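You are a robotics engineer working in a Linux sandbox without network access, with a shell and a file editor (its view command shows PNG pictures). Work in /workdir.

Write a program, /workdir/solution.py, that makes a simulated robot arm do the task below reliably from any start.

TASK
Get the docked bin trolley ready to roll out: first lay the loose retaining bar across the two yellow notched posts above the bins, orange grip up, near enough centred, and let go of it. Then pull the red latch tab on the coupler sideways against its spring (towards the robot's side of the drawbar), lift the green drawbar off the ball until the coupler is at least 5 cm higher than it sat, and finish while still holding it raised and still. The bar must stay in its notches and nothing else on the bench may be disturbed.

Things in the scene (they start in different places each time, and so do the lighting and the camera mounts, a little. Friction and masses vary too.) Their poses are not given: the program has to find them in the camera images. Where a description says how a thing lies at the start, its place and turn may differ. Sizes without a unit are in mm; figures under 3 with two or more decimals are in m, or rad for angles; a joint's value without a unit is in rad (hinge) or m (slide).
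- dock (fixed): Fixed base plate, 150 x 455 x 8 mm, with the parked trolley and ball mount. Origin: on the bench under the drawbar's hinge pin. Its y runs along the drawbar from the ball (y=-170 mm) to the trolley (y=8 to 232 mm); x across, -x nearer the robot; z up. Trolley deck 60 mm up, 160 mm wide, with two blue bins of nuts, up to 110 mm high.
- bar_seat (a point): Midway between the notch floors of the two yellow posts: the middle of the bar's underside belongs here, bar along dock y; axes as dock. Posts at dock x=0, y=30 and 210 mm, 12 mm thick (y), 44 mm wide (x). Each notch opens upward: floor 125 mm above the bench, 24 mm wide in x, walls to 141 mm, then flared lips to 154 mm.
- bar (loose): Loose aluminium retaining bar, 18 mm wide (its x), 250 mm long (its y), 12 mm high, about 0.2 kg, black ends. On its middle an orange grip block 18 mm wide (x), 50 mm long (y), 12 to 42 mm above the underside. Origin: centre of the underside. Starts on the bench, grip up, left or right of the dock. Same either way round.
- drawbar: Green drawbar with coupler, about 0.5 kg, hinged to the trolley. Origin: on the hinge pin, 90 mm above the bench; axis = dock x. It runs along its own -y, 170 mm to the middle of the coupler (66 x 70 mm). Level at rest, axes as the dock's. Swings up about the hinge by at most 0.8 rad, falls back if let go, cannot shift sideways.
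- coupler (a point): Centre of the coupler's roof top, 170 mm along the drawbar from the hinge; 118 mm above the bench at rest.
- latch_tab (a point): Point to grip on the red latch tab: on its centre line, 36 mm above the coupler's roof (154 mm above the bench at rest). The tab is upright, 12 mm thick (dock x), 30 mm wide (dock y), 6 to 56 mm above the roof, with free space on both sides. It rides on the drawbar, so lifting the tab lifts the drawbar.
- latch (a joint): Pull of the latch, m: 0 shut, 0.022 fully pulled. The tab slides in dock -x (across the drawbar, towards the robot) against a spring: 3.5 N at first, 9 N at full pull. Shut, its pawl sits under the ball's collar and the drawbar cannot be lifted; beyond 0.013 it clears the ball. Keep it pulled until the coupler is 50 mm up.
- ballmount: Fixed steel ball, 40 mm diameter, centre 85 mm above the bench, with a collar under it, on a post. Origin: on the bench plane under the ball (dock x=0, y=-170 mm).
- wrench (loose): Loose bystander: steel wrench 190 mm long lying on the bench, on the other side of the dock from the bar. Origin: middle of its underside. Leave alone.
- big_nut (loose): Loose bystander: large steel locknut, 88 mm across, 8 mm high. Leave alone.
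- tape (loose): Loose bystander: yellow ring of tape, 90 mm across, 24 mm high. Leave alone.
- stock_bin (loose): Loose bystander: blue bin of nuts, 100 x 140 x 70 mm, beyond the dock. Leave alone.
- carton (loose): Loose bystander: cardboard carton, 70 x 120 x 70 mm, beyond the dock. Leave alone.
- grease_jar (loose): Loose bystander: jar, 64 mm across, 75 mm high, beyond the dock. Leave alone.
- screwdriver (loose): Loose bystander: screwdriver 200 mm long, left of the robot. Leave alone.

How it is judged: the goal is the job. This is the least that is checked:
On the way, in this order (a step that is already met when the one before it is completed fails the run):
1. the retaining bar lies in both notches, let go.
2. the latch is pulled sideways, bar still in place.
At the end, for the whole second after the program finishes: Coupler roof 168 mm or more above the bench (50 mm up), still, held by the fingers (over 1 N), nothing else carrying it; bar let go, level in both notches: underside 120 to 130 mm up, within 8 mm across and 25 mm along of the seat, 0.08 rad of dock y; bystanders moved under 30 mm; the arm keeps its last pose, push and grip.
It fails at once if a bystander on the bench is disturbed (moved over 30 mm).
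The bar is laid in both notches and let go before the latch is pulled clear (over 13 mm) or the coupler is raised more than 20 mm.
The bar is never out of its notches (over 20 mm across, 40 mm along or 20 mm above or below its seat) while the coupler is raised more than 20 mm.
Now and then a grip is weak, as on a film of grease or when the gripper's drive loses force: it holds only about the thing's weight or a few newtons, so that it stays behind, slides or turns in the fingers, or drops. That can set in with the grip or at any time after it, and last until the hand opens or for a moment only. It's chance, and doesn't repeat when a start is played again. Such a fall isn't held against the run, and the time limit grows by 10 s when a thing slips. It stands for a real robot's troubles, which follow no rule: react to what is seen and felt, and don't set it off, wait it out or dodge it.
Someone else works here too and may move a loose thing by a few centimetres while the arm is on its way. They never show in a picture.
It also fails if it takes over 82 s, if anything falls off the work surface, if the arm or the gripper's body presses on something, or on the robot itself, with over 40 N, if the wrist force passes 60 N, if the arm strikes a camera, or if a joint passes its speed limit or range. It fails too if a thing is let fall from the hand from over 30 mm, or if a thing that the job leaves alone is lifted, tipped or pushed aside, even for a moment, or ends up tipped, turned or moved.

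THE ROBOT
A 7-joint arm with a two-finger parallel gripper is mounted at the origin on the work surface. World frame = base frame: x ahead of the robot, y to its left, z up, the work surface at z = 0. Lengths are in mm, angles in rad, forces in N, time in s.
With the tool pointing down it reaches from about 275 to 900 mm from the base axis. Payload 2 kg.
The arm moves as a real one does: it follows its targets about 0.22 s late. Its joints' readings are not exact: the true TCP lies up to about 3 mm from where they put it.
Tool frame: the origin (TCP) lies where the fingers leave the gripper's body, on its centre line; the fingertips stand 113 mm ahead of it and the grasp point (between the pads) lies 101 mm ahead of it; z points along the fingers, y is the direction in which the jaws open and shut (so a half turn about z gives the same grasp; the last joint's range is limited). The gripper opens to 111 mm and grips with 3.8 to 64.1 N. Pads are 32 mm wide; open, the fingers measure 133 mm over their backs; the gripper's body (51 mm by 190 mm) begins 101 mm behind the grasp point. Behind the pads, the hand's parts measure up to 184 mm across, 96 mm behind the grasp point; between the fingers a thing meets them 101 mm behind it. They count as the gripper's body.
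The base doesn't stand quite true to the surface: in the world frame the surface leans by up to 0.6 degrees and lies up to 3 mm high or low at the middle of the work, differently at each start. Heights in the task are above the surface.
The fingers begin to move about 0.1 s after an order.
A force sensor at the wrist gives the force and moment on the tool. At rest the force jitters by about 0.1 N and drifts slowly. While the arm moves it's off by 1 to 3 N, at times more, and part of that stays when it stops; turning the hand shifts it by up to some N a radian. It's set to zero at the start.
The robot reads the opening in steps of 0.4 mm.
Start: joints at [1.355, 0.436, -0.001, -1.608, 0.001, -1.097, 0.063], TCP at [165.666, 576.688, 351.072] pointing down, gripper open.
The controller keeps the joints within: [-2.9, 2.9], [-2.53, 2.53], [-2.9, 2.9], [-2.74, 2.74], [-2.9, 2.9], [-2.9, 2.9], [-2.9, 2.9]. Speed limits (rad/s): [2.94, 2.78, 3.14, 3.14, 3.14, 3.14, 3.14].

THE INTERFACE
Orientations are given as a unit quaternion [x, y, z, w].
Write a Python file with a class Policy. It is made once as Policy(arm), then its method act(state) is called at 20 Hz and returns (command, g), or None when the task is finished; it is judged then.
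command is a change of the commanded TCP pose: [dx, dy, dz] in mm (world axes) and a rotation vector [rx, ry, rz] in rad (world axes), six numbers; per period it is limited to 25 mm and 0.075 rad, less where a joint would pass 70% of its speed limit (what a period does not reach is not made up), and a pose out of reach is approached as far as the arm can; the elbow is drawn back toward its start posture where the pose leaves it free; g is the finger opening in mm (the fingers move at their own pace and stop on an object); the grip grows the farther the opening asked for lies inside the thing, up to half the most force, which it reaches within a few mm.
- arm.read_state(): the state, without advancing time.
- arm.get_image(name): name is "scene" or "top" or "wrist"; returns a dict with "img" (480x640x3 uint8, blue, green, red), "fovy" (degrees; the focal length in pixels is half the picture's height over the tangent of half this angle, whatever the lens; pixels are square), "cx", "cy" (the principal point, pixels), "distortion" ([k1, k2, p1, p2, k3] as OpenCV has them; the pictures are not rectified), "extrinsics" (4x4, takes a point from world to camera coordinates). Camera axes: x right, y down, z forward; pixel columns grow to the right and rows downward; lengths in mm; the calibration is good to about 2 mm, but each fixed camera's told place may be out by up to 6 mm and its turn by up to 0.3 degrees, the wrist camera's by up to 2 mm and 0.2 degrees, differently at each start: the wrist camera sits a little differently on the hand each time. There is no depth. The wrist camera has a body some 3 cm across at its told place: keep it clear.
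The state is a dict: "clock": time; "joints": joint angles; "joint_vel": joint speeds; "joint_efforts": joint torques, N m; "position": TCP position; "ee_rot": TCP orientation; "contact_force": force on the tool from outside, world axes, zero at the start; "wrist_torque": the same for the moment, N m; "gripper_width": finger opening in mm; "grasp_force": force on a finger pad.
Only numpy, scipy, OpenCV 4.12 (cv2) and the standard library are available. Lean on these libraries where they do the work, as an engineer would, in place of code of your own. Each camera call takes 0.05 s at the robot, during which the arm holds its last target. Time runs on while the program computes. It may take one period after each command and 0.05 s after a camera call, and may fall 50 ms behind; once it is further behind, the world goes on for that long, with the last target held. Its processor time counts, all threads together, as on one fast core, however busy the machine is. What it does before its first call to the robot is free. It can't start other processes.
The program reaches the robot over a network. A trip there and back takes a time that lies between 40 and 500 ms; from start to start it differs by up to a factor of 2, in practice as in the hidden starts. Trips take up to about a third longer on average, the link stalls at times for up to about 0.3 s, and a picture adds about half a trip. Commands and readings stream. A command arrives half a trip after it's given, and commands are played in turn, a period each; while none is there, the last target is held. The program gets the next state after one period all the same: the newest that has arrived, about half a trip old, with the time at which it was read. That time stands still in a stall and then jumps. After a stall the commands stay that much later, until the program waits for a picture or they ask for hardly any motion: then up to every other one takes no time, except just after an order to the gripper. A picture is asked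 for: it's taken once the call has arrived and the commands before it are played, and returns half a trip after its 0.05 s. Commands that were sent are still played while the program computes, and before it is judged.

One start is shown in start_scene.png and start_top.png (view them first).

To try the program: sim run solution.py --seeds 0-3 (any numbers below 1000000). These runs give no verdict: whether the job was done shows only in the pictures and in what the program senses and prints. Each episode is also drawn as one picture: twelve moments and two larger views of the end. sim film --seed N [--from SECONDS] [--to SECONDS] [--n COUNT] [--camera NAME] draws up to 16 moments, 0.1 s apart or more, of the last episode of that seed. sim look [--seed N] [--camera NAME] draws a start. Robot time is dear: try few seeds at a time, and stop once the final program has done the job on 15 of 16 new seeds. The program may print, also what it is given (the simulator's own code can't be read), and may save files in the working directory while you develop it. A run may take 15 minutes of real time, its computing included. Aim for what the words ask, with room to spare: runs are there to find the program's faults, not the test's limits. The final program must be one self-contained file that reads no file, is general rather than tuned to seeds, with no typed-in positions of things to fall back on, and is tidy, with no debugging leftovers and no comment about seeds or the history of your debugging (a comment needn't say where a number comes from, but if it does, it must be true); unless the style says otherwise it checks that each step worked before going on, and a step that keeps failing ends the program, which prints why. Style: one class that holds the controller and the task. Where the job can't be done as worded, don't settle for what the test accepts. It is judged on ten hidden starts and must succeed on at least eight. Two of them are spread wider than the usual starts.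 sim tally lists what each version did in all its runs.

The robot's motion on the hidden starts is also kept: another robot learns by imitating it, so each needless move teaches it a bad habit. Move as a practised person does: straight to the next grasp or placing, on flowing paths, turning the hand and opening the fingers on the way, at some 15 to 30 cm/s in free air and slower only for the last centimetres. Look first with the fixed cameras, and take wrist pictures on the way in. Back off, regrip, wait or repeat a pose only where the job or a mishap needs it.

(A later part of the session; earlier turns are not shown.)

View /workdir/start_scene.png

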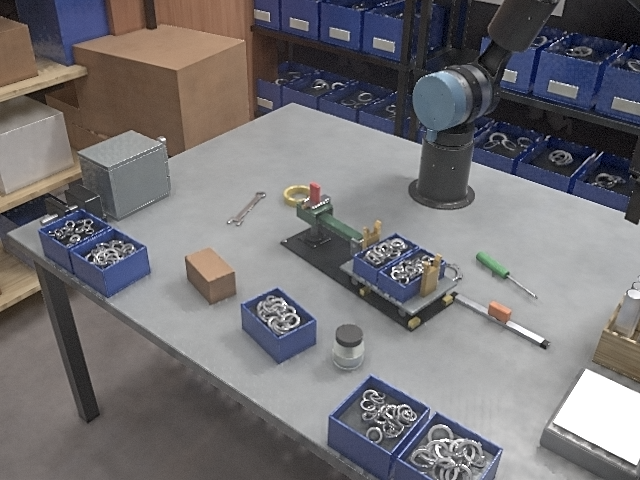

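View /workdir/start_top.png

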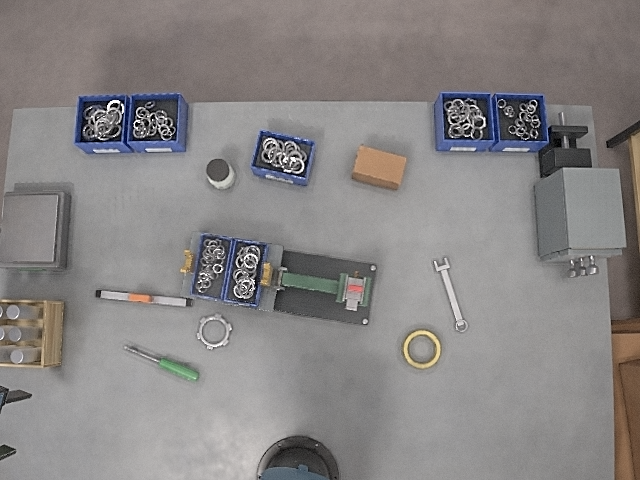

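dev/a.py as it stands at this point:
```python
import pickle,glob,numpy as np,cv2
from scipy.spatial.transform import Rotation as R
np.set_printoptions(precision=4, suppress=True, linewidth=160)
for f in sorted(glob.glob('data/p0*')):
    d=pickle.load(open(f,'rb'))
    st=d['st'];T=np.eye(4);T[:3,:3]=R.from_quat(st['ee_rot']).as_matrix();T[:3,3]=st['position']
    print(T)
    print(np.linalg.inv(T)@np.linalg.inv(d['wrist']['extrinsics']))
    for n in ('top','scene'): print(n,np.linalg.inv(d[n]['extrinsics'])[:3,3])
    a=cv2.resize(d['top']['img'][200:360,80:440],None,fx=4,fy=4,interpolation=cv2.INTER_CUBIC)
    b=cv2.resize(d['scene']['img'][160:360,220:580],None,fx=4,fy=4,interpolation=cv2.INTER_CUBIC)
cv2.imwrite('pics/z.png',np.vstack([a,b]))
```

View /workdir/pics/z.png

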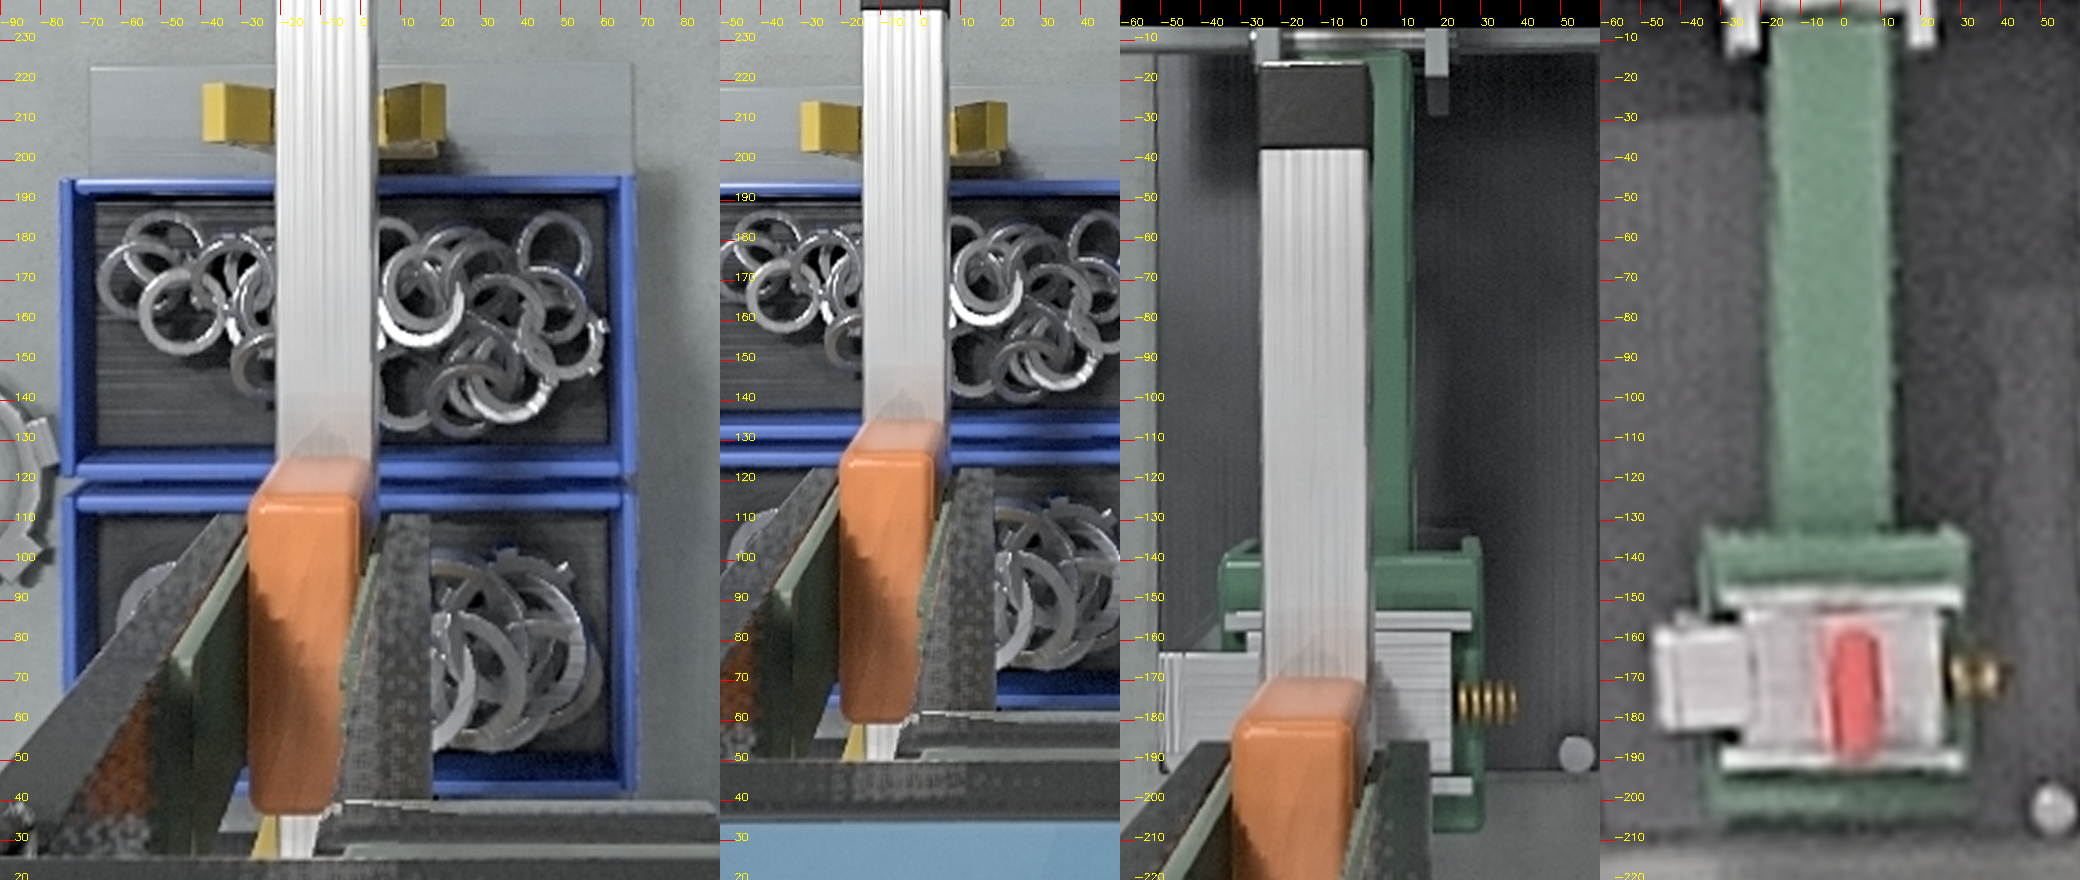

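```bash
cd /workdir; cat > solution.py <<'E'
"""Lay the retaining bar in its notches, then unlatch the coupler and hold the drawbar up.

The fixed cameras find the dock and the bar; wrist pictures on the way in refine each by
fitting the edges of a box model. Poses are 4x4 matrices, in mm and rad. The "hand" frame
is the tool frame moved to the grasp point.
"""
import itertools

import cv2
import numpy as np
from scipy.optimize import least_squares
from scipy.spatial.transform import Rotation

# Robot
PERIOD = 0.05
GRASP_DEPTH = 101.0                     # TCP to grasp point
WRIST_RANGE = 2.6                       # share of the last joint's +-2.9 that plans may use
HAND_ROW = 352                          # wrist picture rows from here down show the gripper
FAST, MEDIUM, SLOW, CREEP = 270.0, 150.0, 70.0, 20.0      # mm/s
TURN_SPEED = 1.1                        # rad/s
SMOOTHING = np.hanning(10)[1:-1] / np.hanning(10).sum()   # rounds a path's corners and ends
FORCE_GUARD = 25.0
WIDE, BAR_OPENING, TAB_OPENING, SHUT = 111.0, 56.0, 44.0, 0.0
BAR_WIDTH, BLOCK_LENGTH, TAB_WIDTH = 18.0, 50.0, 12.0
LIGHT_GRIP = 17.0                       # opening at which the bar gives in the pads as it lands

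# Task
WORKSPACE = np.array([[200, -650, -20], [850, 650, 260]])
SEAT = (0, 120, 125)                    # dock frame
HINGE = (0, 0, 90)                      # dock frame
ROOF = (0, -170, 28)                    # drawbar frame
TAB_GRIP = (0, -170, 61)                # drawbar frame
BLOCK_CENTRE = (0, 0, 27)               # bar frame; also where the bar is gripped
TRAVEL_HEIGHT = 222.0                   # of the hand: a held bar passes over the tab
PULL = 18.5                             # between clear (13) and the end stop (22)
LIFT_ANGLE = 0.44                       # raises the coupler by 70 mm
LEAST_RISE = 58.0
TRIES = 4

# Colours: weights on (blue, green, red) that are high on a part and low around it
BLUE, YELLOW, RED, GREEN = (1, -.5, -.5), (-1, 1, 0), (0, -1, 1), (0, 1.5, -1.5)
BRIGHT, DARK = (.3, .3, .3), (-.3, -.3, -.3)
RED_HUES, ORANGE_HUES = (-8, 4), (5, 11)

# Models: boxes as (x range, y range, z range, colour)
BAR = [((-9, 9), (-25, 25), (12, 42), RED),
       ((-9, 9), (109, 125), (0, 12), DARK),
       ((-9, 9), (-125, -109), (0, 12), DARK),
       ((-9, 9), (-109, 109), (0, 12), BRIGHT)]
TROLLEY = [((-72, 72), (43, 197), (60, 110), BLUE)] + [
    (xs, (y - 6, y + 6), zs, YELLOW) for y in (30, 210)
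    for xs, zs in (((-22, 22), (60, 125)), ((-25, -17), (148, 153)), ((17, 25), (148, 153)))]
DRAWBAR = [((-6, 6), (-185, -155), (34, 84), RED),
           ((-33, 33), (-205, -135), (-12, 28), GREEN),
           ((-15, 15), (-135, -5), (-10, 10), GREEN)]


class Policy:
    def __init__(self, arm):
        self.arm = arm
        self.state = None
        self.opening = WIDE
        self.hand = None        # commanded hand pose as x, y, z, yaw, roll, pitch
        self.dock = None
        self.script = self.run()

    def act(self, state):
        self.state = state
        try:
            return next(self.script), self.opening
        except StopIteration:
            return None
        except RuntimeError as reason:
            print("Giving up:", reason)
            return None

    # ---------------------------------------------------------------- task

    def run(self):
        self.hand = self.coordinates(self.measured_hand(), 0.0)
        views = [self.look("top"), self.look("scene")]
        self.dock = self.find_dock(views[0])
        bar = self.find_bar(views, fallen=False)
        if bar is None:
            raise RuntimeError("the bar is not to be seen")
        yield from self.seat_bar(bar)
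        for _ in range(TRIES):
            yield from self.go_above_tab()
            view = self.look("wrist")
            if not self.bar_seen_seated(self.look("scene")):
                print("The bar does not look seated.")
                yield from self.seat_bar(None)
            elif (yield from self.raise_drawbar(view)):
                return
        raise RuntimeError("the drawbar could not be raised and held")

    def seat_bar(self, bar):
        """Bring the bar into its notches; bar is its rough pose, or None if that is unknown."""
        for _ in range(TRIES + 2):
            if bar is None:
                bar = yield from self.search_bar()
            bar = yield from self.approach_bar(bar)
            if bar is None:
                print("The bar is not where it was expected.")
            elif self.is_seated(bar, self.dock):
                return
            elif bar[2, 2] < 0.5:
                bar = yield from self.stand_bar_up(bar)
            elif (yield from self.pick_and_place(bar)):
                return
            else:
                bar = None
        raise RuntimeError("the bar could not be laid in its notches")

    def search_bar(self):
        """Find a bar that was lost; if the arm hides it, look again from the other side."""
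        self.opening = WIDE if self.hand[2] > 150 else BAR_OPENING
        above = self.hand.copy()
        above[2] = max(above[2], self.hand[2] + 40, 120)
        yield from self.move((above, MEDIUM))
        yield from self.settle()
        for attempt in range(2):
            bar = self.find_bar([self.look(name) for name in ("wrist", "top", "scene")], fallen=True)
            if bar is not None:
                return bar
            if attempt == 0:
                above[2] = TRAVEL_HEIGHT + 60
                aside = np.r_[330, -np.copysign(300, above[1]), above[2], 0, 0, 0]
                yield from self.move((above, FAST), (aside, FAST))
        raise RuntimeError("the bar is lost")

    def approach_bar(self, bar):
        """Go above the bar and return its pose as the wrist camera sees it, or None."""
        for _ in range(3):
            above = self.bar_grasp(bar)
            above[2] += 85
            above[4:] = 0
            yield from self.move(*self.way_down(above))
            self.opening = WIDE
            seen = self.refine_bar(self.look("wrist"), bar)
            if seen is None or self.lies_near(seen, bar, 35, 0.5):
                return seen
            bar = seen
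        return None

    def pick_and_place(self, bar):
        grasp = self.bar_grasp(bar)
        self.opening = BAR_OPENING
        if not (yield from self.reach_and_grip(grasp, BAR_WIDTH)):
            print("No grip on the bar.")
            return False
        held = np.linalg.inv(self.measured_hand()) @ bar
        held = self.centred_in_jaws(held)

        above = self.placing(held)
        above[2] += 52
        if not (yield from self.move(*self.way_up(above), ok=lambda: self.holds(BAR_WIDTH))):
            print("The bar slipped out of the fingers.")
            return False

        view = self.look("wrist")
        held = self.refine_held(view, held)
        if held is None:
            print("The bar is not to be seen in the fingers.")
            return False
        self.refine_dock(view, view["hand"] @ held)
        return (yield from self.lay_down(held))

    def lay_down(self, held):
        """Lower the bar into the notches until the posts carry it, and let go."""
        seat = self.placing(held)
        up = np.eye(6)[2]
        legs = [(seat + 36 * up, SLOW), (seat + 5 * up, SLOW), (seat - up, CREEP)]
        weight = self.state["contact_force"][2]

        def going_well():
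            if self.hand[2] < seat[2] + 22:
                self.opening = LIGHT_GRIP
            return self.holds(BAR_WIDTH) and self.force_is_low()

        landed = yield from self.move(*legs, ok=going_well)
        if landed:
            yield from self.wait(lambda: self.state["contact_force"][2] > weight + 4 or self.arrived(0.5), 1.0)
        else:
            print("The bar did not go into the notches freely.")
            yield from self.relieve()
        yield from self.release(TAB_OPENING, BAR_WIDTH)
        return landed

    def stand_bar_up(self, bar):
        raise RuntimeError("the bar lies on its side")

    def go_above_tab(self):
        above = self.tab_grasp(0.0, 0.0)
        above[2] += 62
        clear = self.hand.copy()
        clear[2] = max(clear[2], above[2] - 15)
        self.opening = TAB_OPENING
        yield from self.move((clear, MEDIUM), (above, FAST))

    def raise_drawbar(self, view):
        """Grip the tab, pull it and swing the drawbar up. True if it is then held up, still."""
        start = self.refine_drawbar(view)
        if start is None:
            print("The coupler is not to be seen.")
            return False
        # Gripping a little to the pulling side keeps the tab off its shut stop.
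        if not (yield from self.reach_and_grip(self.tab_grasp(start, 1.0), TAB_WIDTH)):
            print("No grip on the tab.")
            return False

        def gripping():
            return self.holds(TAB_WIDTH) and self.force_is_low(FORCE_GUARD + 15)

        def spring_felt():
            return self.arrived(2.5) and self.state["contact_force"] @ self.dock[:3, 0] > rest + 3

        rest = free_force = self.free_force @ self.dock[:3, 0]
        yield from self.move((self.tab_grasp(start, PULL), SLOW))
        if not ((yield from self.wait(spring_felt, 1.2)) and gripping()):
            print("The latch did not come with the fingers.")
            yield from self.let_drawbar_down(start, start)
            return False

        if (yield from self.move(*self.arc(start, LIFT_ANGLE), ok=gripping)):
            yield from self.settle()
            if (yield from self.drawbar_stays_up()):
                return True
        print("The tab slipped in the fingers.")
        yield from self.let_drawbar_down(self.hand_angle(), start)
        return False

    def drawbar_stays_up(self):
        """True if the drawbar came up with the hand, or lags a little but is no longer sinking."""
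        before = self.hand_angle()
        for _ in range(3):
            angle = self.held_angle(self.look("wrist"), before)
            if angle is None or self.rise(angle) < LEAST_RISE:
                return False
            yield from self.pause(0.1)
            if abs(angle - before) < 0.008:
                return self.holds(TAB_WIDTH) and self.state["grasp_force"] > 15
            before = angle
            yield from self.pause(0.4)
        return False

    def let_drawbar_down(self, angle, rest):
        """Set down whatever is still held of the drawbar, ease the latch shut and let go."""
        yield from self.relieve()
        if self.holds(TAB_WIDTH):
            lag = angle - (self.held_angle(self.look("wrist"), angle) or rest)
            low = min(angle, rest + max(lag, 0) + 0.015)
            yield from self.move(*self.arc(angle, low), (self.tab_grasp(low, 2.0), SLOW),
                                 ok=self.force_is_low)
        yield from self.release(TAB_OPENING, TAB_WIDTH)

    def reach_and_grip(self, grasp, width):
        """Go in along the fingers and close them. True if they hold something of that width."""
        back = np.r_[-self.matrix(grasp)[:3, 2], 0, 0, 0]
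        legs = [(grasp + 42 * back, MEDIUM), (grasp + 12 * back, MEDIUM), (grasp, SLOW)]
        if not ((yield from self.move(*legs, ok=self.force_is_low))
                and (yield from self.wait(lambda: self.arrived(6) or not self.force_is_low(), 1.5))
                and self.force_is_low()):
            yield from self.relieve()
            return False
        self.free_force = self.state["contact_force"].copy()
        before, self.opening = self.opening, SHUT
        yield from self.wait(lambda: self.state["grasp_force"] > 20 and self.holds(width), 1.6)
        if self.holds(width):
            return True
        yield from self.release(before, width)
        return False

    def release(self, opening, width):
        self.opening = opening
        yield from self.wait(lambda: self.state["gripper_width"] > width + 3, 1.5)

    # ---------------------------------------------------------------- planning

    @staticmethod
    def pose(shift=(0, 0, 0), turn=(0, 0, 0)):
        result = np.eye(4)
        result[:3, :3] = Rotation.from_rotvec(turn).as_matrix()
        result[:3, 3] = shift
        return result

    @staticmethod
    def transform(pose, points):
        return np.asarray(points, float) @ pose[:3, :3].T + pose[:3, 3]

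    @classmethod
    def matrix(cls, hand):
        """Hand coordinates (x, y, z, yaw, roll, pitch) as a pose; zero angles point down."""
        return cls.pose(hand[:3], Rotation.from_euler("ZXY", hand[3:] + (0, np.pi, 0)).as_rotvec())

    @staticmethod
    def coordinates(pose, near_yaw):
        yaw, roll, pitch = Rotation.from_matrix(pose[:3, :3] @ np.diag([1, -1, -1])).as_euler("ZXY")
        yaw = near_yaw + (yaw - near_yaw + np.pi) % (2 * np.pi) - np.pi
        return np.r_[pose[:3, 3], yaw, roll, -pitch]

    def grip_frame(self, point, way):
        """The hand at a point of a thing: fingers along its -z, jaws along its x, either way round."""
        frame = self.pose(point)
        frame[:3, :3] = [[0, way, 0], [way, 0, 0], [0, 0, -1]]
        return frame

    def least_turn(self, poses):
        """Of equally good hand poses, the one with least turning that the last joint allows."""
        def cost(hand):
            last_joint = np.arctan2(hand[1], hand[0]) - hand[3]
            return abs(hand[3] - self.hand[3]) + 10 * max(abs(last_joint) - WRIST_RANGE, 0)

        options = [self.coordinates(pose, self.hand[3] + side) for pose in poses for side in (-np.pi, np.pi)]
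        return min(options, key=cost)

    def bar_grasp(self, bar):
        return self.least_turn([bar @ self.grip_frame(BLOCK_CENTRE, way) for way in (1, -1)])

    def placing(self, held):
        """The hand pose that puts the held bar on its seat."""
        return self.least_turn([self.dock @ self.pose(SEAT, (0, 0, turn)) @ np.linalg.inv(held)
                                for turn in (0, np.pi)])

    def drawbar(self, angle):
        return self.dock @ self.pose(HINGE, (-angle, 0, 0))

    def tab_grasp(self, angle, pull):
        point = np.subtract(TAB_GRIP, (pull, 0, 0))
        return self.least_turn([self.drawbar(angle) @ self.grip_frame(point, way) for way in (1, -1)])

    def arc(self, start, end):
        return [(self.tab_grasp(angle, PULL), 100.0) for angle in np.linspace(start, end, 9)[1:]]

    def hand_angle(self):
        """The drawbar angle that the commanded hand stands for."""
        fingers = self.dock[:3, :3].T @ self.matrix(self.hand)[:3, 2]
        return np.arctan2(-fingers[1], -fingers[2])

    def rise(self, angle):
        return self.transform(self.pose(turn=(-angle, 0, 0)), ROOF)[2] - ROOF[2]

    def climb(self, low, far, length):
        """Where a way from low towards far must be at travel height to pass over the dock.

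        length is how far the load reaches along the hand's x, to either side.
        """
        to_dock = np.linalg.inv(self.dock)
        for share in np.linspace(0, 1, 21):
            hand = low + share * (far - low)
            ends = np.outer(np.linspace(-length, length, 7), (1, 0, 0))
            points = self.transform(to_dock @ self.matrix(hand), ends)
            if np.any((abs(points[:, 0]) < 150) & (abs(points[:, 1] - 10) < 290)):
                hand[2] = max(TRAVEL_HEIGHT, low[2])
                return hand
        return None

    def way_down(self, goal):
        """Legs for the empty hand to a goal, over the dock if that is in the way."""
        high = self.climb(goal, self.hand, 0)
        if high is None or np.linalg.norm(goal[:2] - self.hand[:2]) < 60:
            return [(goal, FAST)]
        start = self.climb(self.hand, goal, 0)
        legs = [(start, FAST)] if self.hand[2] < TRAVEL_HEIGHT and start is not None else []
        return legs + [(high, FAST), (goal, FAST)]

    def way_up(self, goal):
        """Legs for the held bar: up from its place, then over the dock to a goal."""
        lifted = self.hand.copy()
        lifted[2] += 70
        high = self.climb(lifted, goal, 125)
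        over = goal + (high - goal) * min(1, 50 / np.linalg.norm(high[:2] - goal[:2]))
        over[2] = high[2]
        return [(lifted, MEDIUM), (high, FAST), (over, FAST), (goal, FAST)]

    def centred_in_jaws(self, held):
        """The jaws square up and centre the bar as they close."""
        along = held[:3, 1] * (1, 0, 1)
        along /= np.linalg.norm(along)
        across = np.array([0, np.sign(held[1, 0]), 0])
        result = self.pose()
        result[:3, :3] = np.c_[across, along, np.cross(across, along)]
        result[:3, 3] = self.transform(held, BLOCK_CENTRE) * (1, 0, 1) - result[:3, :3] @ BLOCK_CENTRE
        return result

    @staticmethod
    def lies_near(bar, other, distance, angle):
        return (np.linalg.norm(bar[:3, 3] - other[:3, 3]) < distance
                and abs(bar[:3, 1] @ other[:3, 1]) > np.cos(angle))

    def is_seated(self, bar, dock):
        offset = np.linalg.inv(dock @ self.pose(SEAT)) @ bar
        return (np.all(abs(offset[:3, 3]) < (6, 18, 7)) and offset[2, 2] > 0.95
                and abs(offset[1, 1]) > np.cos(0.07))

    # ---------------------------------------------------------------- motion

    def measured_hand(self):
        tool = self.pose(self.state["position"], Rotation.from_quat(self.state["ee_rot"]).as_rotvec())
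        return tool @ self.pose((0, 0, GRASP_DEPTH))

    def arrived(self, tolerance):
        return np.linalg.norm(self.measured_hand()[:3, 3] - self.hand[:3]) < tolerance

    def holds(self, width):
        return abs(self.state["gripper_width"] - width) < 2.5

    def force_is_low(self, limit=FORCE_GUARD):
        return np.linalg.norm(self.state["contact_force"]) < limit

    def step_to(self, hand):
        """The command that takes the commanded hand pose to a new one."""
        old, new = (self.matrix(h) @ self.pose((0, 0, -GRASP_DEPTH)) for h in (self.hand, hand))
        self.hand = hand.copy()
        return np.r_[new[:3, 3] - old[:3, 3], Rotation.from_matrix(new[:3, :3] @ old[:3, :3].T).as_rotvec()]

    def move(self, *legs, ok=None):
        """Flow through (hand coordinates, speed) legs. False if cut short because ok() failed."""
        points = np.array([self.hand] + [goal for goal, _ in legs])
        steps = np.diff(points, axis=0)
        durations = np.maximum(np.linalg.norm(steps[:, :3], axis=1) / [speed for _, speed in legs],
                               np.linalg.norm(steps[:, 3:], axis=1) / TURN_SPEED)
        times = np.r_[0, np.cumsum(durations + 1e-6)]
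        lead = len(SMOOTHING) - 1
        ticks = np.arange(1 - lead, np.ceil(times[-1] / PERIOD) + lead + 1) * PERIOD
        path = [np.convolve(np.interp(ticks, times, axis), SMOOTHING, "valid") for axis in points.T]
        for hand in np.transpose(path):
            if ok and not ok():
                return False
            yield self.step_to(hand)
        return True

    def wait(self, done, limit):
        """Hold the pose until done() or for limit seconds; returns whether it came true."""
        for _ in range(round(limit / PERIOD)):
            if done():
                return True
            yield np.zeros(6)
        return done()

    def pause(self, seconds):
        yield from self.wait(lambda: False, seconds)

    def settle(self):
        yield from self.wait(lambda: self.arrived(2.0), 1.5)

    def relieve(self):
        """If the hand presses on something, take its target back to where the hand is."""
        if not self.force_is_low():
            goal = self.coordinates(self.measured_hand(), self.hand[3])
            count = int(max(np.linalg.norm(goal[:3] - self.hand[:3]) / 15,
                            np.linalg.norm(goal[3:] - self.hand[3:]) / 0.05)) + 1
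            for hand in np.linspace(self.hand, goal, count + 1)[1:]:
                yield self.step_to(hand)
        yield from self.settle()

    # ---------------------------------------------------------------- pictures

    def look(self, name):
        view = dict(self.arm.get_image(name))
        height, width = view["img"].shape[:2]
        focal = height / 2 / np.tan(np.radians(view["fovy"]) / 2)
        view["K"] = np.array([[focal, 0, view["cx"]], [0, focal, view["cy"]], [0, 0, 1]])
        view["camera"] = np.linalg.inv(view["extrinsics"])
        view["colour"] = view["img"].astype(np.float32)
        view["free"] = np.ones((height, width), np.uint8)
        if name == "wrist":
            view["hand"] = view["camera"] @ self.camera_to_hand
            view["free"][HAND_ROW:] = 0
            half = self.state["gripper_width"] / 2
            for side in (1, -1):
                tip = self.corners((-13, 13), (side * half, side * (half + 12)), (12,))
                root = self.corners((-17, 17), (side * half, side * (half + 20)), (-70,))
                self.cover(view, view["free"], view["hand"], np.r_[tip, root])
        return view

    @staticmethod
    def corners(xs, ys, zs):
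        return np.array(list(itertools.product(xs, ys, zs)), float)

    def project(self, view, points):
        in_camera = self.transform(view["extrinsics"], np.reshape(points, (-1, 3)))
        pixels = cv2.projectPoints(in_camera, np.zeros(3), np.zeros(3), view["K"], view["distortion"])[0]
        return pixels.reshape(*np.shape(points)[:-1], 2)

    @staticmethod
    def sample(image, pixels):
        """Picture values at an (n, m, 2) array of pixels; zero outside."""
        return cv2.remap(image, pixels.astype(np.float32), None, cv2.INTER_LINEAR)

    def cover(self, view, mask, pose, points):
        """Clear in a mask what the convex hull of some points covers."""
        hull = cv2.convexHull(self.project(view, self.transform(pose, points)).round().astype(np.int32))
        cv2.fillConvexPoly(mask, hull, 0)

    def blob_rays(self, view, hues):
        """Rays through the patches of a hue: (direction, solid angle) each."""
        hue, saturation, value = cv2.split(cv2.cvtColor(cv2.blur(view["img"], (3, 3)), cv2.COLOR_BGR2HSV))
        hue = (hue.astype(np.int16) + 90) % 180 - 90
        mask = (hue >= hues[0]) & (hue <= hues[1]) & (saturation > 75) & (value > 70) & (view["free"] > 0)
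        _, _, stats, centres = cv2.connectedComponentsWithStats(mask.astype(np.uint8))
        rays = []
        for centre, area in zip(centres[1:], stats[1:, cv2.CC_STAT_AREA]):
            if area >= 15:
                flat = cv2.undistortPoints(centre.reshape(1, 1, 2), view["K"], view["distortion"]).ravel()
                direction = view["camera"][:3, :3] @ np.r_[flat, 1]
                rays.append((direction / np.linalg.norm(direction), area / view["K"][0, 0] ** 2))
        return rays

    def blobs_at(self, view, hues, height, areas):
        """Points at a height in the workspace that patches of a hue and area (mm^2) may stand for."""
        eye = view["camera"][:3, 3]
        points = []
        for direction, size in self.blob_rays(view, hues):
            distance = (height - eye[2]) / direction[2]
            point = eye + distance * direction
            if self.in_workspace(point) and areas[0] < size * distance ** 2 < areas[1]:
                points.append(point)
        return points

    @staticmethod
    def in_workspace(point):
        return np.all(point > WORKSPACE[0]) and np.all(point < WORKSPACE[1])

    def outline(self, view, model, pose, free):
        """Visible points on the outlines of a model's boxes: model points, image normals, colours."""
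        points, normals, colours = [], [], []
        boxes = [self.corners(*box[:3]) for box in model]
        pixels = self.project(view, self.transform(pose, boxes))
        hulls = [cv2.convexHull(p.astype(np.float32), returnPoints=False).ravel() for p in pixels]
        for index, (box, hull) in enumerate(zip(boxes, hulls)):
            # An edge is lost inside an earlier box of the model, or one of the same colour.
            mask = free.copy()
            for other, part in enumerate(model):
                if other != index and (part[3] == model[index][3] or other < index and part[3] != BLUE):
                    cv2.fillConvexPoly(mask, pixels[other][hulls[other]].round().astype(np.int32), 0)
            for a, b in zip(hull, np.roll(hull, -1)):
                edge = pixels[index][b] - pixels[index][a]
                length = np.linalg.norm(edge)
                if length < 4:
                    continue
                count = int(np.clip(length / 4, 2, 24))
                shares = 0.12 + 0.76 * (np.arange(count)[:, None] + 0.5) / count
                normal = np.array([edge[1], -edge[0]]) / length
                on_edge = box[a] + shares * (box[b] - box[a])
                near = self.project(view, self.transform(pose, on_edge))[:, None] + np.outer((-2, 2), normal)
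                seen = (self.sample(free, near).min(axis=1) > 0) & (self.sample(mask, near)[:, 1] > 0)
                points.extend(on_edge[seen])
                normals.extend([normal] * seen.sum())
                colours.extend([model[index][3]] * seen.sum())
        return np.array(points), np.array(normals), np.array(colours)

    def fit(self, view, model, guess, spread, reaches, free=None):
        """Fit a model's outline to the colour edges of a picture.

        spread is how far the guess may be out, as shifts and turns in its own frame (0: not at all);
        reaches are the search distances of the rounds, in pixels.
        Returns the pose and the share of the outline that the picture bears out.
        """
        free = view["free"] if free is None else free
        spread = np.array(spread, float)
        loose = spread > 0

        def place(x):
            change = np.zeros(6)
            change[loose] = x * spread[loose]
            return guess @ self.pose(change[:3], change[3:])

        x, support = np.zeros(loose.sum()), 0.0
        for reach in reaches:
            points, normals, colours = self.outline(view, model, place(x), free)
            if len(points) < 10:
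                return guess, 0.0
            pixels = self.project(view, self.transform(place(x), points))
            offsets = np.arange(-reach - 2, reach + 2.1, 0.5)
            lines = pixels[:, None] + normals[:, None] * offsets[:, None]
            profiles = np.einsum("nkc,nc->nk", self.sample(view["colour"], lines), colours)
            drops = cv2.blur(profiles[:, :-4] - profiles[:, 4:], (3, 1))
            usable = cv2.erode(self.sample(free, lines), np.ones((1, 9), np.uint8))[:, 2:-2]
            offsets = offsets[2:-2]
            drops *= usable
            best = np.argmax(drops * (1 - 0.3 * (offsets / reach) ** 2), axis=1)
            peak = drops[np.arange(len(best)), best]
            weights = np.clip(drops - 0.6 * peak[:, None], 0, None) * (abs(offsets - offsets[best, None]) <= 2)
            found = peak > 9
            if found.sum() < 8:
                return guess, 0.0
            shifts = (weights[found] @ offsets) / weights[found].sum(axis=1)
            points, normals = points[found], normals[found]
            targets = np.sum(pixels[found] * normals, axis=1) + shifts

            def errors(x):
                return np.sum(self.project(view, self.transform(place(x), points)) * normals, axis=1) - targets

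            scale = max(reach / 5, 0.8)
            x = least_squares(lambda x: np.r_[errors(x), x], x, loss="soft_l1", f_scale=scale,
                              ftol=1e-3, max_nfev=8).x
            support = np.sum(abs(errors(x)) < 1.5) / len(found)
        return place(x), support

    # ---------------------------------------------------------------- finding things

    @staticmethod
    def whole_dock():
        return TROLLEY + [(xs, ys, np.add(zs, HINGE[2]), colour) for xs, ys, zs, colour in DRAWBAR]

    def find_dock(self, view):
        """Swing the dock's colour pattern about each red patch, then fit the best match."""
        marks = [((0, y, 100), GREEN) for y in (-120, -90, -60, -30)]
        marks += [((0, y, 125), YELLOW) for y in (30, 210)]
        marks += [((x, y, 108), BLUE) for x in (-70, 70) for y in (70, 120, 170)]
        points, colours = (np.array(column, float) for column in zip(*marks))
        blurred = cv2.blur(view["colour"], (5, 5))
        from_tab = self.pose((0, 170, -165))
        docks = [self.pose(tab, (0, 0, yaw)) @ from_tab
                 for tab in self.blobs_at(view, RED_HUES, 165, (100, 1500))
                 for yaw in np.arange(-np.pi / 2, np.pi / 2, 0.02)]
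        if docks:
            pixels = self.project(view, [self.transform(dock, points) for dock in docks])
            scores = np.einsum("nkc,kc->n", self.sample(blurred, pixels), colours)
            dock, support = self.fit(view, self.whole_dock(), docks[np.argmax(scores)],
                                     (8, 8, 0, 0, 0, 0.03), (5, 3))
            if support > 0.4:
                return dock
        raise RuntimeError("the dock is not to be seen")

    def bar_scores(self, view, centre, turns):
        """How well each turn of the bar about its grip block shows bright arms with black ends."""
        marks = np.outer([-1, 1], [117, 100, 80, 60, 40])[..., None] * (0, 1, 0) + (0, 0, 7)
        pixels = self.project(view, (marks.reshape(-1, 3) - BLOCK_CENTRE) @ turns.transpose(0, 2, 1) + centre)
        grey = self.sample(view["colour"], pixels).min(axis=2).reshape(-1, 2, 5)
        seen = self.sample(view["free"], pixels).reshape(-1, 2, 5) > 0
        arms = np.where(seen, grey, 255)[..., 1:].min(axis=2)
        contrast = np.where(seen[..., :2].all(axis=2), arms - grey[..., 0], 0)
        return contrast.sum(axis=1)

    @staticmethod
    def bar_turns(fallen):
        pitches = np.arange(-0.72, 0.73, 0.12) if fallen else [0]
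        rolls = (0, np.pi / 2, -np.pi / 2) if fallen else [0]
        angles = list(itertools.product(np.arange(0, np.pi, 0.04), pitches, rolls))
        return Rotation.from_euler("ZXY", angles).as_matrix()

    def bar_pose(self, centre, turn):
        bar = self.pose(centre - turn @ BLOCK_CENTRE)
        bar[:3, :3] = turn
        return bar

    def find_bar(self, views, fallen):
        """Rough pose of the bar from orange patches: on the bench, or where two rays meet."""
        candidates = [[(view, point)] for view in views
                      for point in self.blobs_at(view, ORANGE_HUES, BLOCK_CENTRE[2], (300, 3000))]
        if fallen:
            rays = [[(view, direction, size) for direction, size in self.blob_rays(view, ORANGE_HUES)]
                    for view in views]
            for first, second in itertools.combinations(rays, 2):
                for pair in itertools.product(first, second):
                    eyes = np.array([view["camera"][:3, 3] for view, _, _ in pair])
                    directions = np.array([direction for _, direction, _ in pair])
                    distances = np.linalg.lstsq(directions.T * (1, -1), eyes[1] - eyes[0])[0]
                    points = eyes + distances[:, None] * directions
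                    areas = distances ** 2 * [size for _, _, size in pair]
                    if (np.linalg.norm(points[0] - points[1]) < 25 and self.in_workspace(points[0])
                            and np.all((areas > 200) & (areas < 3000))):
                        candidates.append([(ray[0], point) for ray, point in zip(pair, points)])
        best, bar = 40, None
        for sightings in candidates:
            turns = self.bar_turns(len(sightings) > 1)
            scores = sum(self.bar_scores(view, point, turns) for view, point in sightings)
            if scores.max() > best:
                best, bar = scores.max(), self.bar_pose(sightings[0][1], turns[scores.argmax()])
        return bar

    def refine_bar(self, view, rough):
        """The bar's pose from a wrist picture, allowing for its having been moved."""
        centre = self.transform(rough, BLOCK_CENTRE)
        points = self.blobs_at(view, ORANGE_HUES, centre[2], (250, 3000))
        if not points:
            return None
        centre = min(points, key=lambda point: np.linalg.norm(point - centre))
        swings = np.arange(-0.8, 0.81, 0.02)
        turns = Rotation.from_euler("z", swings).as_matrix() @ rough[:3, :3]
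        scores = cv2.blur(self.bar_scores(view, centre, turns) - 10 * abs(swings), (1, 5))
        guess = self.bar_pose(centre, turns[scores.argmax()])
        flat = centre[2] < 45 and rough[2, 2] > 0.999
        spread = (8, 8, 5, 0, 0, 0.06) if flat else (10, 10, 10, 0.1, 0.1, 0.1)
        bar, support = self.fit(view, BAR, guess, spread, (12, 6, 3))
        return bar if support > 0.35 else None

    def refine_held(self, view, held):
        """The bar's pose in the hand as the wrist camera sees it, or None."""
        bar, support = self.fit(view, BAR, view["hand"] @ held, (2, 3, 0, 0, 0, 0.005), (8, 3))
        return np.linalg.inv(view["hand"]) @ bar if support > 0.35 else None

    def refine_dock(self, view, bar):
        free = view["free"].copy()
        self.cover(view, free, bar, self.corners((-11, 11), (-127, 127), (0, 12)))
        self.cover(view, free, bar, self.corners((-11, 11), (-27, 27), (12, 42)))
        dock, support = self.fit(view, self.whole_dock(), self.dock, (8, 8, 5, 0, 0, 0.02), (24, 8, 3), free)
        if support < 0.4:
            raise RuntimeError("the posts are not to be seen from the wrist")
        self.dock = dock

    def bar_seen_seated(self, view):
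        """Compare the bar with the dock in one fixed picture, so that the camera's error cancels."""
        dock, _ = self.fit(view, TROLLEY, self.dock, (8, 8, 4, 0, 0, 0), (7, 3))
        bar, support = self.fit(view, BAR, dock @ self.pose(SEAT), (0, 10, 5, 0.03, 0, 0), (6, 3))
        return support > 0.4 and self.is_seated(bar, dock)

    def refine_drawbar(self, view):
        """Refit the dock to the coupler in a wrist picture; returns the drawbar's angle or None."""
        drawbar, support = self.fit(view, DRAWBAR, self.drawbar(0), (3, 3, 1, 0, 0, 0.002), (10, 3))
        if support < 0.4:
            return None
        self.dock = drawbar @ np.linalg.inv(self.pose(HINGE))
        return 0.0

    def held_angle(self, view, guess):
        """The drawbar's angle with the latch pulled, from a wrist picture, or None."""
        model = [((-6 - PULL, 6 - PULL),) + DRAWBAR[0][1:]] + DRAWBAR[1:]
        drawbar, support = self.fit(view, model, self.drawbar(guess), (1, 0, 0, 0.1, 0, 0), (12, 6, 3))
        along = self.dock[:3, :3].T @ drawbar[:3, 1]
        return np.arctan2(-along[2], along[1]) if support > 0.4 else None
E
python3 - <<'E'
s=open('/workdir/solution.py').read()
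s=s.replace('''        views = [self.look("top"), self.look("scene")]
        self.dock = self.find_dock(views[0])
        bar = self.find_bar(views, fallen=False)
''','''        self.camera_to_hand = self.arm.get_image("wrist")["extrinsics"] @ self.measured_hand()
        view = self.look("top")
        self.dock = self.find_dock(view)
        bar = self.find_bar([view], fallen=False)
''')
open('/workdir/solution.py','w').write(s)
E
cat > dev/off.py <<'E'
import sys,pickle,glob,time,numpy as np,cv2
sys.path.insert(0,'/workdir')
from solution import *
import solution as S
np.set_printoptions(precision=2, suppress=True, linewidth=170)
class Arm:
    def get_image(s,n): return s.v
def desc(T): return np.r_[T[:3,3],np.degrees(Rotation.from_matrix(T[:3,:3]).as_euler('ZXY'))]
class P(Policy):
    shots=[];verbose=True
    def fit(s,view,model,guess,spread,reaches,free=None):
        t=time.process_time();T,sup=super().fit(view,model,guess,spread,reaches,free);t=time.process_time()-t
        if s.verbose:
            print('   fit',len(model),desc(T),'d',desc(np.linalg.inv(guess)@T),'sup %.2f  %.0fms'%(sup,t*1e3))
            free=view['free'] if free is None else free
            im=view['img'].copy();im[free==0]//=2;im=cv2.resize(im,None,fx=2,fy=2,interpolation=cv2.INTER_CUBIC)
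            pts,n,c=s.outline(view,model,T,free)
            if len(pts):
              for p in s.project(view,s.transform(T,pts)): cv2.circle(im,tuple(((p*2+.5)*4).round().astype(int)),5,(255,0,255),-1,cv2.LINE_AA,2)
            s.shots.append(im)
        return T,sup
    def see(s,name,v,st=None):
        s.arm.v=v
        if st is not None:s.state=st
        return s.look(name)
def sheet(L,fn,cols=3,k=.6):
    L=[cv2.resize(i,None,fx=k,fy=k,interpolation=cv2.INTER_AREA) for i in L]
    while len(L)%cols:L.append(L[0]*0)
    cv2.imwrite(fn,np.vstack([np.hstack(L[i:i+cols]) for i in range(0,len(L),cols)]))
E
cat > dev/t1.py <<'E'
from off import *
for f in sorted(glob.glob('/workdir/data/p1*')):
    log,pics=pickle.load(open(f,'rb'))
    p0=pickle.load(open(f.replace('p1_','p0_%d_'%('1310' not in f)),'rb'))
    p=P(Arm());p.state=p0['st'];p.camera_to_hand=p0['wrist']['extrinsics']@p.measured_hand()
    V=[p.see(n,v,st) for n,v,st,_ in pics]
    p.dock=p.find_dock(V[0]);d0=p.dock
    bar=p.find_bar(V[:1],False);print('bar',desc(bar), desc(p.find_bar(V[:2],True)))
    p.refine_bar(V[2],bar);b=p.refine_bar(V[3],bar)
    held=p.centred_in_jaws(np.linalg.inv(V[4]['hand'])@b);print('held',desc(held))
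    for i in (5,6,7):
        h=p.refine_held(V[i],held);p.dock=d0;p.refine_dock(V[i],V[i]['hand']@h)
sheet([P.shots[i] for i in (0,2,7,8,11,17)],'/workdir/pics/z.png')
E
cd dev; python3 t1.py
```

View /workdir/pics/z.png

```text
   fit 10 [460.93  34.35   0.    -4.68   0.     0.  ] d [-1.31  3.2   0.    0.52  0.    0.  ] sup 0.83  23ms
bar [ 371.02 -321.62    0.    126.05    0.      0.  ] [ 371.08 -318.69   13.28  130.63    0.      0.  ]
   fit 4 [ 367.57 -324.55   -3.64  128.38    0.      0.  ] d [ 1.69 -2.18 -3.64  1.19  0.    0.  ] sup 0.84  28ms
   fit 4 [ 367.74 -324.56   -3.18  128.4     0.      0.  ] d [ 1.23 -3.22 -3.18  1.2   0.    0.  ] sup 0.86  27ms
held [  -0.77   -0.     31.78   90.     -0.04 -180.  ]
   fit 4 [469.58 140.83 208.64 174.54  -0.03  -0.  ] d [-0.52  0.42  0.    0.27  0.    0.  ] sup 0.46  16ms
   fit 10 [459.45  29.38   1.03  -4.47   0.     0.  ] d [-1.07 -5.07  1.03  0.21  0.    0.  ] sup 0.89  42ms
   fit 4 [472.37 148.97 208.61 175.28   0.01   0.01] d [-0.55  0.32  0.    0.28  0.    0.  ] sup 0.46  15ms
   fit 10 [459.52  29.6    0.94  -4.47   0.     0.  ] d [-1.02 -4.85  0.94  0.21  0.    0.  ] sup 0.93  39ms
   fit 4 [472.02 148.64 173.58 175.35   0.01  -0.02] d [-0.69  0.48  0.    0.36  0.    0.  ] sup 0.52  16ms
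   fit 10 [459.34  29.6    0.06  -4.48   0.     0.  ] d [-1.2  -4.86  0.06  0.2   0.    0.  ] sup 0.89  39ms
   fit 10 [488.15 -26.07   0.     7.94   0.     0.  ] d [ 2.14  0.81  0.   -0.61  0.    0.  ] sup 0.77  21ms
bar [455.58 370.76   0.    55.     0.     0.  ] [455.73 371.5   -2.23  55.     0.     0.  ]
   fit 4 [461.88 357.99  -6.28  50.71   0.     0.  ] d [-0.34  0.53 -6.28 -0.85  0.    0.  ] sup 0.70  26ms
   fit 4 [461.73 358.18  -5.59  50.71   0.     0.  ] d [-0.26  0.76 -5.59 -0.86  0.    0.  ] sup 0.63  26ms
held [ -3.31  -0.    34.76 -90.     0.03 180.  ]
   fit 4 [472.91  96.32 205.49   8.95  -0.02   0.01] d [-1.52  0.74  0.    0.24  0.    0.  ] sup 0.41  16ms
   fit 10 [493.65 -37.68  -2.23   7.53   0.     0.  ] d [  3.85 -12.26  -2.23  -0.41   0.     0.  ] sup 1.00  40ms
   fit 4 [472.67  89.53 205.57   7.76   0.03  -0.01] d [-1.51  0.81  0.    0.26  0.    0.  ] sup 0.41  16ms
   fit 10 [493.55 -37.05  -2.19   7.53   0.     0.  ] d [  3.84 -11.62  -2.19  -0.41   0.     0.  ] sup 1.00  39ms
   fit 4 [472.59  89.48 170.22   7.76   0.02   0.04] d [-1.49  0.78 -0.    0.26  0.    0.  ] sup 0.44  16ms
   fit 10 [493.77 -36.83  -2.98   7.67   0.     0.  ] d [  4.08 -11.43  -2.98  -0.27   0.     0.  ] sup 0.96  41ms
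```

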